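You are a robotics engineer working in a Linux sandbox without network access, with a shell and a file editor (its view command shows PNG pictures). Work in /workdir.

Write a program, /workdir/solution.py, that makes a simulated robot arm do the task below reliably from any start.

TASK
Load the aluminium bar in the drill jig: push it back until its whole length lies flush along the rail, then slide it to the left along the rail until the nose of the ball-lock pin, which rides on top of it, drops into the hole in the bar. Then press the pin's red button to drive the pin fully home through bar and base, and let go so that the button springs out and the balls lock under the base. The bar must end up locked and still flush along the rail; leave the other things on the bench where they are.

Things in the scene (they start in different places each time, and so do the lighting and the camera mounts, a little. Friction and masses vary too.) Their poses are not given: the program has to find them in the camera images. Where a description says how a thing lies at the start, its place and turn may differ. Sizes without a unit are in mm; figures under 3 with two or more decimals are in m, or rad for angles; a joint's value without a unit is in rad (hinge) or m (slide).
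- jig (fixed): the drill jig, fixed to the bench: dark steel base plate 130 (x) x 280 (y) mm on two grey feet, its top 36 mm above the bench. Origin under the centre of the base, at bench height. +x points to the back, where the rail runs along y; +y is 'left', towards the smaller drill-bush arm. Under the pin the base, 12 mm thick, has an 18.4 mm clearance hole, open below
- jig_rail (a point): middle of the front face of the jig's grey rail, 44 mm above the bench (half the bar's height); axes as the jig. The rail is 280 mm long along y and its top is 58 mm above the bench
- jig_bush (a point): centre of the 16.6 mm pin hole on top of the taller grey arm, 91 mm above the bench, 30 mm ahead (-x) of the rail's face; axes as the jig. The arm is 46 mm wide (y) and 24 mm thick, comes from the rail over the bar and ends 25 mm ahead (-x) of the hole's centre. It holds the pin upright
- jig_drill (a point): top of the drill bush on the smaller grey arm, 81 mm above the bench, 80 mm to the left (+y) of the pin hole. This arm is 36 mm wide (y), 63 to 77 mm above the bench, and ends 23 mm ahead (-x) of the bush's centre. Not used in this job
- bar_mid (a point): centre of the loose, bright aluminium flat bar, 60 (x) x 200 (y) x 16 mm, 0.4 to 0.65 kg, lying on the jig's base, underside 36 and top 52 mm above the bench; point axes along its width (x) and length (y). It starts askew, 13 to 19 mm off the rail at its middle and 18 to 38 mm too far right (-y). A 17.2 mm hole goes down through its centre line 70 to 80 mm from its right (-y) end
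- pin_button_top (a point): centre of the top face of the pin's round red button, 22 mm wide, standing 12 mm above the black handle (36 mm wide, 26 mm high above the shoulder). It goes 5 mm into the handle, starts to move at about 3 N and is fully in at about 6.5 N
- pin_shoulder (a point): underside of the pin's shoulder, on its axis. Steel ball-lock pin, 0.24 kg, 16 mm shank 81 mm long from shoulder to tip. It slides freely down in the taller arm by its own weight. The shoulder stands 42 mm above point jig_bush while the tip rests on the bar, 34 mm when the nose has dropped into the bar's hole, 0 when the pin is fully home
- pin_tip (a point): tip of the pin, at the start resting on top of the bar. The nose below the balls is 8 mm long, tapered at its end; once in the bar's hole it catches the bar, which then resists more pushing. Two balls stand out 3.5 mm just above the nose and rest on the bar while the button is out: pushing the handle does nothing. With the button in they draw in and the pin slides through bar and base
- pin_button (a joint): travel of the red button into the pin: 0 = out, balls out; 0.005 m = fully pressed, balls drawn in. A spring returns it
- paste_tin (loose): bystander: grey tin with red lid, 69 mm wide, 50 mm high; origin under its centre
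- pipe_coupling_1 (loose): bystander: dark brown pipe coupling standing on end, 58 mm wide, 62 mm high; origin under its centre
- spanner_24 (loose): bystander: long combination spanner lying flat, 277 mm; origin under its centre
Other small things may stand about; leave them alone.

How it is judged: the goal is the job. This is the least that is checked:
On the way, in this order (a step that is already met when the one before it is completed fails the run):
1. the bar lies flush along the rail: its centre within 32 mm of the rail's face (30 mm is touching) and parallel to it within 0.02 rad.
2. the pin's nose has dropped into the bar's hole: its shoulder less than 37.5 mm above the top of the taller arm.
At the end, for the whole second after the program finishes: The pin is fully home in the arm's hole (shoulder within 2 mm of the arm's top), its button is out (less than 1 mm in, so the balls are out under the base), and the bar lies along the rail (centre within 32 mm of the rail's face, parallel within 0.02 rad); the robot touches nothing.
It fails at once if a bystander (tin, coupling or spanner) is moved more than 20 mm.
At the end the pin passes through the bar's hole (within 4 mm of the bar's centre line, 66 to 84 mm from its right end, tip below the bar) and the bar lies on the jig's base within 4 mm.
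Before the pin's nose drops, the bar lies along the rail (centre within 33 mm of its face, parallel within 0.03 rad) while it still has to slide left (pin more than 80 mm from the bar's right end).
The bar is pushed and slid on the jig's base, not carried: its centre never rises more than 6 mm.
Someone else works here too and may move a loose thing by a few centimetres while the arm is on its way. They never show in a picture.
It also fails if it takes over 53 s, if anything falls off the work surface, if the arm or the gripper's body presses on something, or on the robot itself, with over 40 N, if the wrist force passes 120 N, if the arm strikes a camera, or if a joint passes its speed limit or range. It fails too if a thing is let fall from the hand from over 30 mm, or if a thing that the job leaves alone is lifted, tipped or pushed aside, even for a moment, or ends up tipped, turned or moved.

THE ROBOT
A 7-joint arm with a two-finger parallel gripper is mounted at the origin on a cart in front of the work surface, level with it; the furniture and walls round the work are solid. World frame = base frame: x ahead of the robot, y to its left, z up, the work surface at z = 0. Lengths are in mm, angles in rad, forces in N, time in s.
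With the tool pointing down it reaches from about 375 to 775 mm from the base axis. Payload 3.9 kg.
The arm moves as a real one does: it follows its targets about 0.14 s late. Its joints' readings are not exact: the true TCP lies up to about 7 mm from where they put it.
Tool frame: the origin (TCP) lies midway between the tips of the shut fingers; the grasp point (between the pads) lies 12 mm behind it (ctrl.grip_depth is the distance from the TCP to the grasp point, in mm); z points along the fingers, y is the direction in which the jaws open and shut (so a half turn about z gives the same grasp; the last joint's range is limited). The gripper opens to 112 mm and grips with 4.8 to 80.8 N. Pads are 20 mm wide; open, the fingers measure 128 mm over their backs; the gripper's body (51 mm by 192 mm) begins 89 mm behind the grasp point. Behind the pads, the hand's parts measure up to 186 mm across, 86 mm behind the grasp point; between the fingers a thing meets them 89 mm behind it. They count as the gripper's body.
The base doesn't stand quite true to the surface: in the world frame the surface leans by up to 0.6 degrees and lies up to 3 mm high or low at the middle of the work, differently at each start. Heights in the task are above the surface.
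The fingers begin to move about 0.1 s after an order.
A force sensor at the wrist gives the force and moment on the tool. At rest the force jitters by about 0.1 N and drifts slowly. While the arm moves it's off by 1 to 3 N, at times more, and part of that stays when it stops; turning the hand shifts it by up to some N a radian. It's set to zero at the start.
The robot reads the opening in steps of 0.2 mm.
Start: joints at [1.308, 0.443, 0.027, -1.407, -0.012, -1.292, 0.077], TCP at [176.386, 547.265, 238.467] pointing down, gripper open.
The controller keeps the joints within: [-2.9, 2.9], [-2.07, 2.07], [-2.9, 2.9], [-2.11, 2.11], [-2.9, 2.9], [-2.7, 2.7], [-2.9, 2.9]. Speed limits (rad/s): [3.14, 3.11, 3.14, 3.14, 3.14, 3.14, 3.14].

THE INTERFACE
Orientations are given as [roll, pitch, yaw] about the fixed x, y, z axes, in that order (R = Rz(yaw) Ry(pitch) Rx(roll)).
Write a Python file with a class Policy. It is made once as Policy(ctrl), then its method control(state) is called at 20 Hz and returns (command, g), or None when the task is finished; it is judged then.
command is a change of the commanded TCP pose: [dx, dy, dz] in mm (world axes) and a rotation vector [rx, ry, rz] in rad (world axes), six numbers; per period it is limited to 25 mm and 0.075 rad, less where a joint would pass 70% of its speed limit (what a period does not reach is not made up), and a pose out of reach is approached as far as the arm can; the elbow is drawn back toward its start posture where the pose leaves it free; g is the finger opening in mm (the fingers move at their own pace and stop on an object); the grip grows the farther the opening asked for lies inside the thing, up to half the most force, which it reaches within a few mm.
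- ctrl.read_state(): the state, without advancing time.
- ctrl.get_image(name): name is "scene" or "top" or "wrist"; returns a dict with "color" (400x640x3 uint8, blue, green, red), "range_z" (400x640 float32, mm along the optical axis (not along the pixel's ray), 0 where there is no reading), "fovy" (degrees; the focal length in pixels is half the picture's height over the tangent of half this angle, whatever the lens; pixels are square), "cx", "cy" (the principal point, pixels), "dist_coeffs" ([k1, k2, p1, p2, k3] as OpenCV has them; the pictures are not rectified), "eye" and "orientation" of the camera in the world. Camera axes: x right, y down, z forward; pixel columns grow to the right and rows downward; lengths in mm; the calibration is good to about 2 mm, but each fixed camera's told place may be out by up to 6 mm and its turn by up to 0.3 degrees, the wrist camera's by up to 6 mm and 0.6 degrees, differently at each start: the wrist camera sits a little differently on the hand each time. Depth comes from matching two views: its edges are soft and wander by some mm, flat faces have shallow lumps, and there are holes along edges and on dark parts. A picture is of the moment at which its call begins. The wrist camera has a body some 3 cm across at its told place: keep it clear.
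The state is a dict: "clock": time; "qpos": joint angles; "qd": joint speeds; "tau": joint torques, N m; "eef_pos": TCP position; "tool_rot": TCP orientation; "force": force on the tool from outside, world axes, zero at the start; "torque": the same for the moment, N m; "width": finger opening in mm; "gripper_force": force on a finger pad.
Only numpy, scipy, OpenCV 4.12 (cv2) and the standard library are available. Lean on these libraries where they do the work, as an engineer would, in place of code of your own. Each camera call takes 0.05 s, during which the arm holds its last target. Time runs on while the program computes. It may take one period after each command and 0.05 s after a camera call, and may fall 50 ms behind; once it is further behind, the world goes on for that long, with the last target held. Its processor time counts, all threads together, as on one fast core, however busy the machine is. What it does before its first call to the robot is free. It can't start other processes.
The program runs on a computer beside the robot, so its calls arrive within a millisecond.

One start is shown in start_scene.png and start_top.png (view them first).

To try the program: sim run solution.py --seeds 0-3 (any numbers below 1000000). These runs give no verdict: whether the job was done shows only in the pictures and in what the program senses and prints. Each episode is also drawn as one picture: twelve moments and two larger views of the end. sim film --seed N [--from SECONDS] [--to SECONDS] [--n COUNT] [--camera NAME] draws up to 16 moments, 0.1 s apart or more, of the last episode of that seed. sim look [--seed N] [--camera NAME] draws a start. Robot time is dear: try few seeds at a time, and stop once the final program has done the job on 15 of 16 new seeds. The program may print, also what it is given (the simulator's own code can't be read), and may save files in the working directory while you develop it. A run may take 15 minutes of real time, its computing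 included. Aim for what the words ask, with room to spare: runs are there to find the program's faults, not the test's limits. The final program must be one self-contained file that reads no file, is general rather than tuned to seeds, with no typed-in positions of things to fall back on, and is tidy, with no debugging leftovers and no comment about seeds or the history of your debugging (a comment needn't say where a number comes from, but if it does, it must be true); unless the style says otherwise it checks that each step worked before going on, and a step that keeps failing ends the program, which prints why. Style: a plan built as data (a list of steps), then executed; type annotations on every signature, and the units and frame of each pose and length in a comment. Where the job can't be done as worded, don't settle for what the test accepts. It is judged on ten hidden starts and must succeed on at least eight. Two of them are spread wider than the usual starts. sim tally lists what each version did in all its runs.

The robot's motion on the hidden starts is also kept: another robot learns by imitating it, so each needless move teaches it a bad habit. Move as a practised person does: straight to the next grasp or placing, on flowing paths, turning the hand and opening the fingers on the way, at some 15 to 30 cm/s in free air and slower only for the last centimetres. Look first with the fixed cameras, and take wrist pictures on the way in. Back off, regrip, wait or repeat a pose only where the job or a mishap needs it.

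View /workdir/start_scene.png

View /workdir/start_top.png

```bash
cd /workdir; ls -la; sim --help; sim run --help; sim look --help; sim film --help; nproc; python3 -c "import matplotlib; print(matplotlib.__version__)"
```

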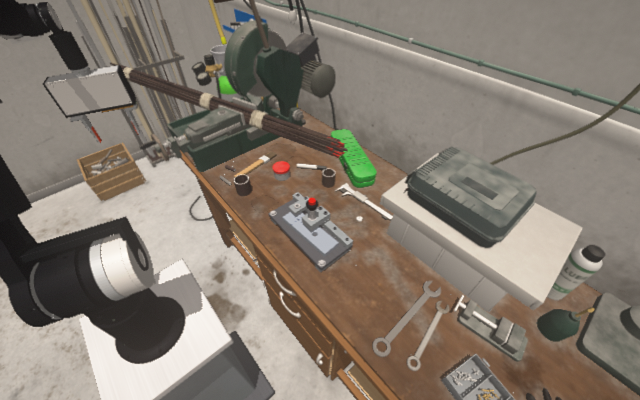

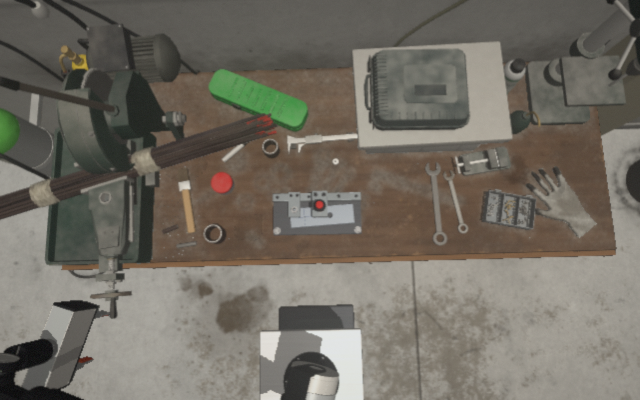

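```text
total 720
drwxr-xr-x  3 agent agent   4096 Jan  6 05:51 .
drwxr-xr-x 23 root  root    4096 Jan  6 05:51 ..
drwxr-xr-x  2 agent agent   4096 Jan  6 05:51 pics
-rw-r--r--  1 agent agent 381382 Jan  1  1970 start_scene.png
-rw-r--r--  1 agent agent 337781 Jan  1  1970 start_top.png
usage: sim [-h] {run,look,film,tally} ...

positional arguments:
  {run,look,film,tally}

options:
  -h, --help            show this help message and exit
usage: sim run [-h] [--seeds SEEDS] [--film] program

positional arguments:
  program

options:
  -h, --help     show this help message and exit
  --seeds SEEDS
  --film
usage: sim look [-h] [--seed SEED] [--camera CAMERA]

options:
  -h, --help       show this help message and exit
  --seed SEED
  --camera CAMERA
usage: sim film [-h] [--seed SEED] [--from START] [--to STOP] [--n N]
                [--camera CAMERA]

options:
  -h, --help       show this help message and exit
  --seed SEED
  --from START
  --to STOP
  --n N
  --camera CAMERA
4
Traceback (most recent call last):
  File "<string>", line 1, in <module>
    import matplotlib; print(matplotlib.__version__)
    ^^^^^^^^^^^^^^^^^
ModuleNotFoundError: No module named 'matplotlib'
```

```bash
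cd /workdir; mkdir -p d; cat > probe.py <<'E'
import pickle, time, numpy as np
class Policy:
    def __init__(s, ctrl):
        s.c=ctrl
        print([a for a in dir(ctrl) if not a.startswith('_')], ctrl.grip_depth)
    def control(s, st):
        d={n:s.c.get_image(n) for n in ('scene','top','wrist')}
        d['st']=st
        print(st)
        for n in ('scene','top','wrist'): print(n,{k:v for k,v in d[n].items() if k not in('color','range_z')})
        pickle.dump(d,open('d/p%d.pkl'%(time.time()*1000),'wb'))
        return None
E
time sim run probe.py --seeds 0-1; ls d pics; sim look --seed 0 --camera wrist
```

```text
seed 0: ran (1.45 s)
  peaks (forces smoothed over 0.04 s; joint_speed as a share of its limit): {'wrist_N': 0.16, 'joint_speed': 0.0}
  printed:
    ['MotionError', 'get_image', 'grip_depth', 'read_state'] 11.5
    {'clock': 0.0, 'qpos': array([ 1.30787075,  0.44351173,  0.0275449 , -1.40800855, -0.01209912,
           -1.29167751,  0.07705707]), 'qd': array([-0.00285305, -0.00105429, -0.00223703, -0.00029246,  0.00130828,
            0.00388706,  0.00024779]), 'tau': array([-3.99681499e-02, -3.29468330e+01, -1.54291196e+00,  1.78144385e+01,
           -7.28617687e-01, -6.37487300e-03,  1.05982908e-02]), 'eef_pos': array([176.20517508, 546.93659047, 237.84179729]), 'tool_rot': array([-3.14151127e+00,  1.44853363e-03,  1.25904527e+00]), 'force': array([0., 0., 0.]), 'torque': array([-0.00154132, -0.00099698, -0.00231839]), 'gripper_force': 0.0, 'width': 112.015}
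    scene {'fovy': 71.44266190141367, 'cx': 318.1519533596895, 'cy': 203.4482186564911, 'dist_coeffs': array([-0.0288418,  0.       ,  0.       ,  0.       ,  0.       ]), 'eye': array([ 156.82273817, -500.53417707,  750.67074776]), 'orientation': array([-2.39541944,  0.02763289, -0.73165746])}
    top {'fovy': 49.03444604752997, 'cx': 320.00832070910127, 'cy': 197.75442380312336, 'dist_coeffs': array([-0.00452138,  0.        ,  0.        ,  0.        ,  0.        ]), 'eye': array([ 335.56198408,  -32.40257937, 1420.19162794]), 'orientation': array([-2.97063865,  0.00328485, -1.56819375])}
    wrist {'fovy': 53.097884139460355, 'cx': 325.61946834006113, 'cy': 199.0012192573663, 'dist_coeffs': array([0.00880619, 0.        , 0.        , 0.        , 0.        ]), 'eye': array([177.89505924, 616.24578343, 429.38878677]), 'orientation': array([ 2.92141654e+00,  4.59380760e-04, -3.11452382e-01])}
seed 1: ran (1.45 s)
  peaks (forces smoothed over 0.04 s; joint_speed as a share of its limit): {'wrist_N': 0.03, 'joint_speed': 0.0}
  printed:
    ['MotionError', 'get_image', 'grip_depth', 'read_state'] 11.5
    {'clock': 0.0, 'qpos': array([ 1.30791628,  0.44353983,  0.02749742, -1.40805303, -0.0120862 ,
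           -1.29158575,  0.07698481]), 'qd': array([-0.00225126, -0.00011503,  0.00291459,  0.00231188,  0.00168   ,
            0.0019505 ,  0.0012637 ]), 'tau': array([-2.89899817e-01, -3.26524574e+01, -1.60332390e+00,  1.30733770e+01,
           -7.37706179e-01,  2.28372369e-02,  1.03821937e-02]), 'eef_pos': array([176.20158292, 546.9450922 , 237.81065917]), 'tool_rot': array([-3.14151673e+00,  1.42942850e-03,  1.25911709e+00]), 'force': array([0., 0., 0.]), 'torque': array([ 0.00228781, -0.00523441,  0.00154865]), 'gripper_force': 0.0, 'width': 112.015}
    scene {'fovy': 71.44266190141367, 'cx': 318.1519533596895, 'cy': 203.4482186564911, 'dist_coeffs': array([-0.0288418,  0.       ,  0.       ,  0.       ,  0.       ]), 'eye': array([ 179.11363328, -477.550984  ,  756.32483708]), 'orientation': array([-2.39368564,  0.00868166, -0.72915257])}
    top {'fovy': 49.03444604752997, 'cx': 320.00832070910127, 'cy': 197.75442380312336, 'dist_coeffs': array([-0.00452138,  0.        ,  0.        ,  0.        ,  0.        ]), 'eye': array([ 346.79799897,  -34.41454141, 1414.50329057]), 'orientation': array([-3.00320699, -0.00461208, -1.58987869])}
    wrist {'fovy': 53.097884139460355, 'cx': 325.61946834006113, 'cy': 199.0012192573663, 'dist_coeffs': array([0.00880619, 0.        , 0.        , 0.        , 0.        ]), 'eye': array([177.89097107, 616.24233738, 429.39173546]), 'orientation': array([ 2.92140840e+00,  4.62931956e-04, -3.11440570e-01])}
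2 run
d:
p1799215283339.pkl
p1799215283645.pkl

pics:
picture: /workdir/pics/look_1.png

real	0m28.746s
user	0m0.082s
sys	0m0.026s
```

```bash
cd /workdir; cat > ut.py <<'E'
import pickle, glob, numpy as np, cv2
from scipy.spatial.transform import Rotation as Rot
def cloud(im):
    h,w=im['range_z'].shape
    f=h/2/np.tan(np.radians(im['fovy'])/2)
    K=np.array([[f,0,im['cx']],[0,f,im['cy']],[0,0,1]])
    uv=np.stack(np.meshgrid(np.arange(w),np.arange(h)),-1).reshape(-1,1,2).astype(np.float64)
    n=cv2.undistortPoints(uv,K,im['dist_coeffs']).reshape(h,w,2)
    r=np.dstack([n,np.ones((h,w))])*im['range_z'][...,None]
    return r@Rot.from_euler('xyz',im['orientation']).as_matrix().T+im['eye']
E
cat > v.py <<'E'
from ut import *
d=pickle.load(open(sorted(glob.glob('d/p*'))[0],'rb'))
rows=[]
for n,(x,y) in (('top',(258,170)),('scene',(252,185))):
    im=d[n];P=cloud(im)
    z=cv2.applyColorMap(np.clip((P[...,2]+10)/190*255,0,255).astype(np.uint8),cv2.COLORMAP_TURBO); z[im['range_z']==0]=0
    rows.append(np.hstack([cv2.resize(a[y:y+90,x:x+120],None,fx=6,fy=6,interpolation=cv2.INTER_NEAREST) for a in (im['color'],z)]))
cv2.imwrite('a.png',np.vstack(rows))
# height map
H=np.full((350,500),-100.)
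for n in('top','scene'):
    P=cloud(d[n])[d[n]['range_z']>0]
    i=((1200-P[:,0])/4).astype(int);j=((1000-P[:,1])/4).astype(int)
    ok=(i>=0)&(i<350)&(j>=0)&(j<500)
    np.maximum.at(H,(i[ok],j[ok]),P[ok,2])
z=cv2.resize(cv2.applyColorMap(np.clip((H+100)/700*255,0,255).astype(np.uint8),cv2.COLORMAP_TURBO),None,fx=3,fy=3,interpolation=0)
for x in range(0,1200,200): cv2.line(z,(0,int((1200-x)*.75)),(1500,int((1200-x)*.75)),(255,255,255)); cv2.putText(z,str(x),(0,int((1200-x)*.75)),0,.5,(255,255,255))
for y in range(-800,1000,200): cv2.line(z,(int((1000-y)*.75),0),(int((1000-y)*.75),1050),(255,255,255)); cv2.putText(z,str(y),(int((1000-y)*.75),15),0,.5,(255,255,255))
cv2.imwrite('b.png',z)
E
python3 v.py
```

View /workdir/a.png

View /workdir/b.png

View /workdir/pics/look_1.png

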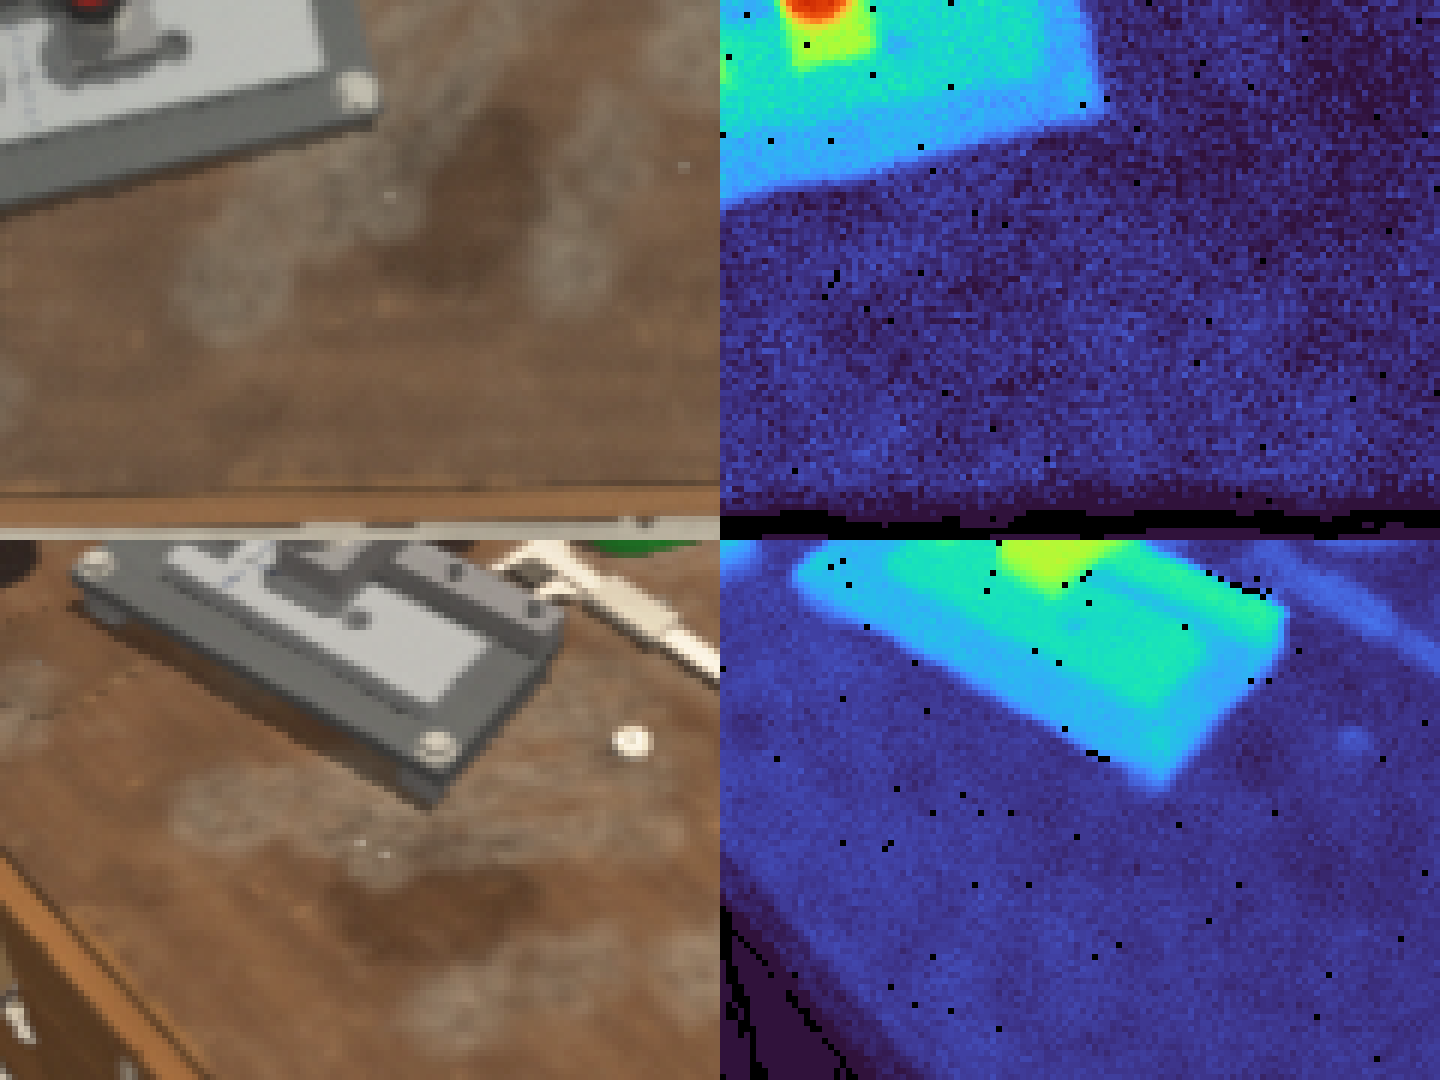

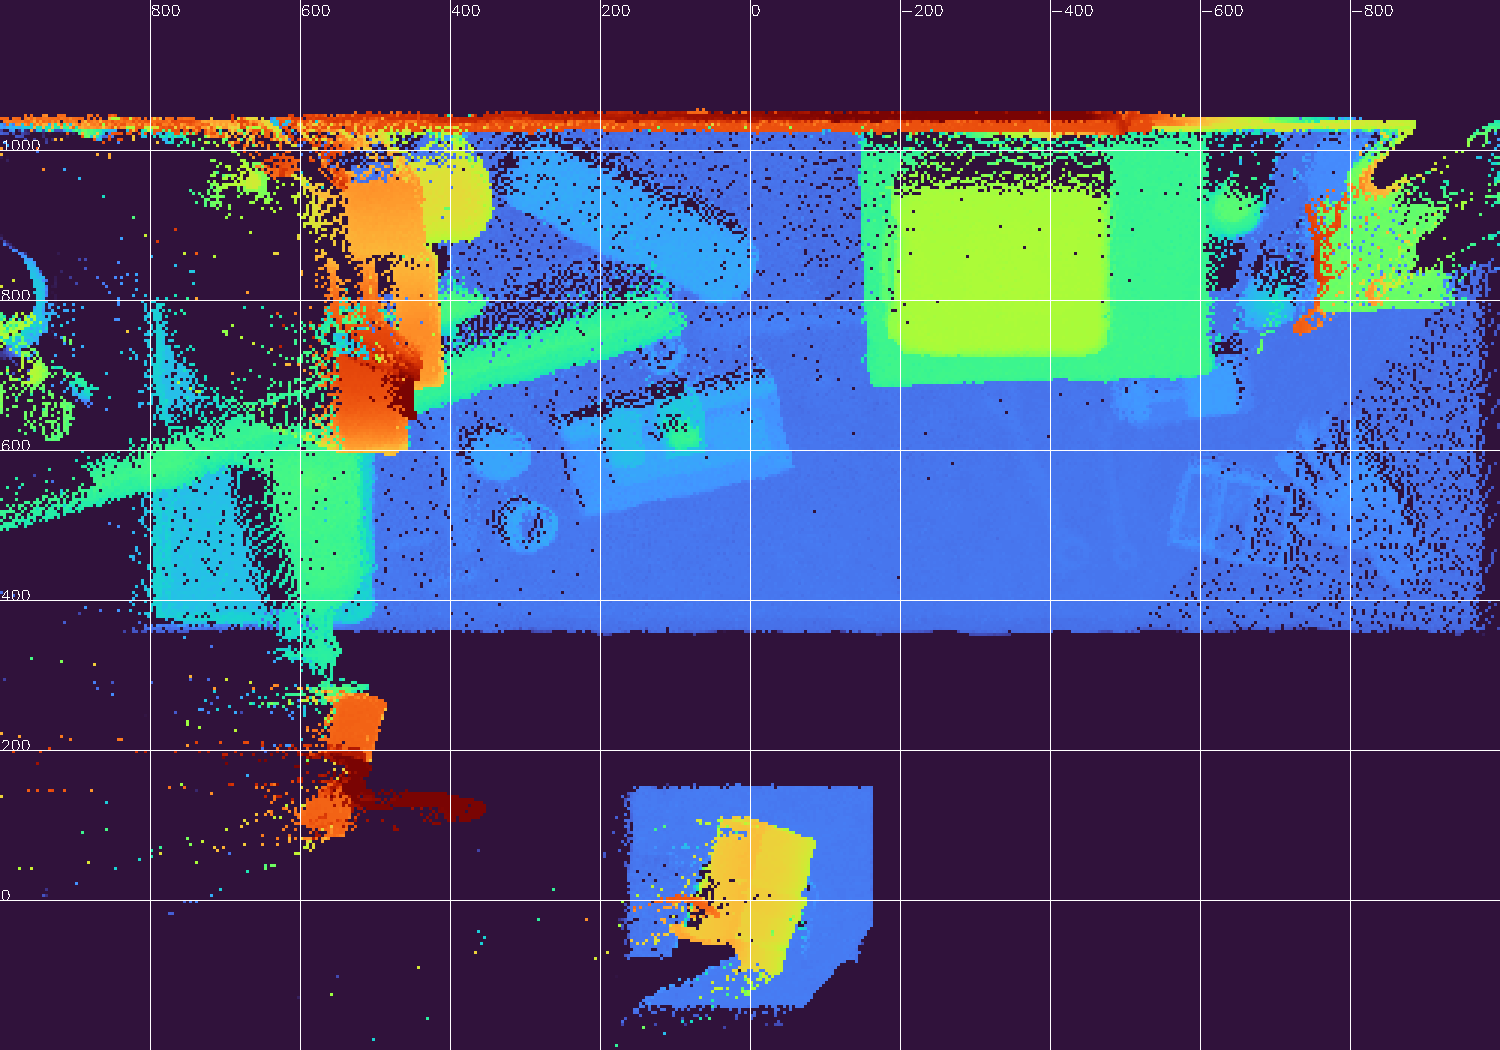

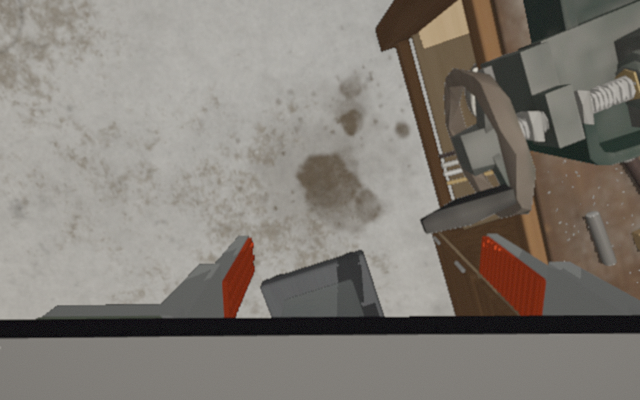

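```bash
cd /workdir; cat > v.py <<'E'
from ut import *
np.set_printoptions(precision=1,suppress=True,linewidth=200)
rows=[];rows2=[]
for fn in sorted(glob.glob('d/p*')):
    d=pickle.load(open(fn,'rb'));im=d['wrist'];st=d['st']
    R=Rot.from_euler('xyz',st['tool_rot']).as_matrix()
    P=(cloud(im)-st['eef_pos'])@R
    print('cam',(im['eye']-st['eef_pos'])@R,'minrange',im['range_z'][im['range_z']>0].min())
    z=cv2.applyColorMap(np.clip((im['range_z']-80)/140*255,0,255).astype(np.uint8),cv2.COLORMAP_TURBO); z[im['range_z']==0]=0
    rows+= [cv2.resize(a[220:330,150:600],None,fx=3,fy=3,interpolation=0) for a in (im['color'],z)]
    hsv=cv2.cvtColor(im['color'],cv2.COLOR_BGR2HSV)
    m=(hsv[...,1]>170)&((hsv[...,0]<10))&(im['range_z']>0)&(im['range_z']<230)
    for s in(-1,1):
        Q=P[m&(P[...,1]*s>0)]
        if len(Q):print(len(Q),np.percentile(Q,[1,50,99],axis=0).T)
    r=[]
    for n in('top','scene'):
        im=d[n];P=cloud(im);hsv=cv2.cvtColor(im['color'],cv2.COLOR_BGR2HSV)
        m=(hsv[...,1]>150)&((hsv[...,0]<8)|(hsv[...,0]>172))&(hsv[...,2]>70)&(im['range_z']>0)
        k,lab=cv2.connectedComponents(m.astype(np.uint8))
        for i in range(1,k):
            if (lab==i).sum()>5:
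                c=np.median(P[lab==i],0);print(n,(lab==i).sum(),c,np.median(hsv[lab==i],0))
                if 155<c[2]<185 and c[0]<700: v,u=np.argwhere(lab==i).mean(0).astype(int)
        r.append(cv2.resize(im['color'][v-25:v+65,u-60:u+60],None,fx=6,fy=6,interpolation=cv2.INTER_CUBIC))
    rows2.append(np.hstack(r))
cv2.imwrite('a.png',np.vstack(rows));cv2.imwrite('b.png',np.vstack(rows2))
E
python3 v.py
```

View /workdir/a.png

View /workdir/b.png

```text
cam [  66.2  -19.7 -191.7] minrange 59.66238
1539 [[-14.6  -0.1   6.7]
 [-64.1 -61.2 -60. ]
 [-57.2 -39.2  -0.6]]
2546 [[-16.1  -0.6   7.2]
 [ 50.5  51.6  56.9]
 [-56.4 -37.   -1.9]]
top 59 [786.3 120.6 158.7] [  2. 165. 148.]
top 12 [748.7 136.2 145. ] [  3.  157.5 122.5]
top 8 [761.  101.7 111.9] [  3.  164.5 156.5]
top 55 [615.9  92.4 161.2] [  1. 194. 209.]
top 363 [588.2 338.6  46.1] [  2. 169. 213.]
top 29 [120.2 567.4 274.1] [  6. 191.  98.]
scene 24 [125.3 557.9 270.6] [  6.  225.5 129. ]
scene 8 [770.7 128.8 163.7] [  4.  161.  100.5]
scene 25 [783.4 109.  162.4] [  3. 180. 121.]
scene 12 [755.5 130.  151.4] [  3.  177.5 120.5]
scene 33 [765.9  98.9 139.6] [  3. 186. 152.]
scene 171 [591.9 322.4  49.6] [  2. 192. 237.]
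scene 34 [619.6  80.3 163.5] [  2.  239.5 177. ]
cam [  66.2  -19.7 -191.6] minrange 61.33178
1373 [[-12.3  -0.9   6. ]
 [-57.5 -55.3 -54.2]
 [-57.7 -42.3  -1.7]]
2830 [[-17.7  -1.8   6.2]
 [ 56.3  57.5  64.1]
 [-56.5 -36.4   0.1]]
top 37 [793.1 112.4 168.5] [  2. 162. 157.]
top 6 [777.3 106.2 164.5] [  2.  158.5 143. ]
top 10 [763.1  98.  127.2] [  2.  161.  159.5]
top 337 [621.6 284.3  54.5] [  1. 162. 215.]
top 51 [ 539.1 -181.2  170. ] [  1. 189. 215.]
top 36 [132.4 562.5 278.9] [  6. 188. 108.]
scene 6 [124.1 567.4 290.8] [  5.  180.5 132.5]
scene 7 [779.5 104.5 172. ] [  3. 164. 129.]
scene 6 [749.1 118.7 163.5] [  3.5 162.  131. ]
scene 26 [764.8  94.7 148.7] [  3. 166. 150.]
scene 168 [612.5 276.7  59.3] [  2. 178. 232.]
scene 48 [ 529.9 -187.5  173.7] [  1. 210. 221.]
```

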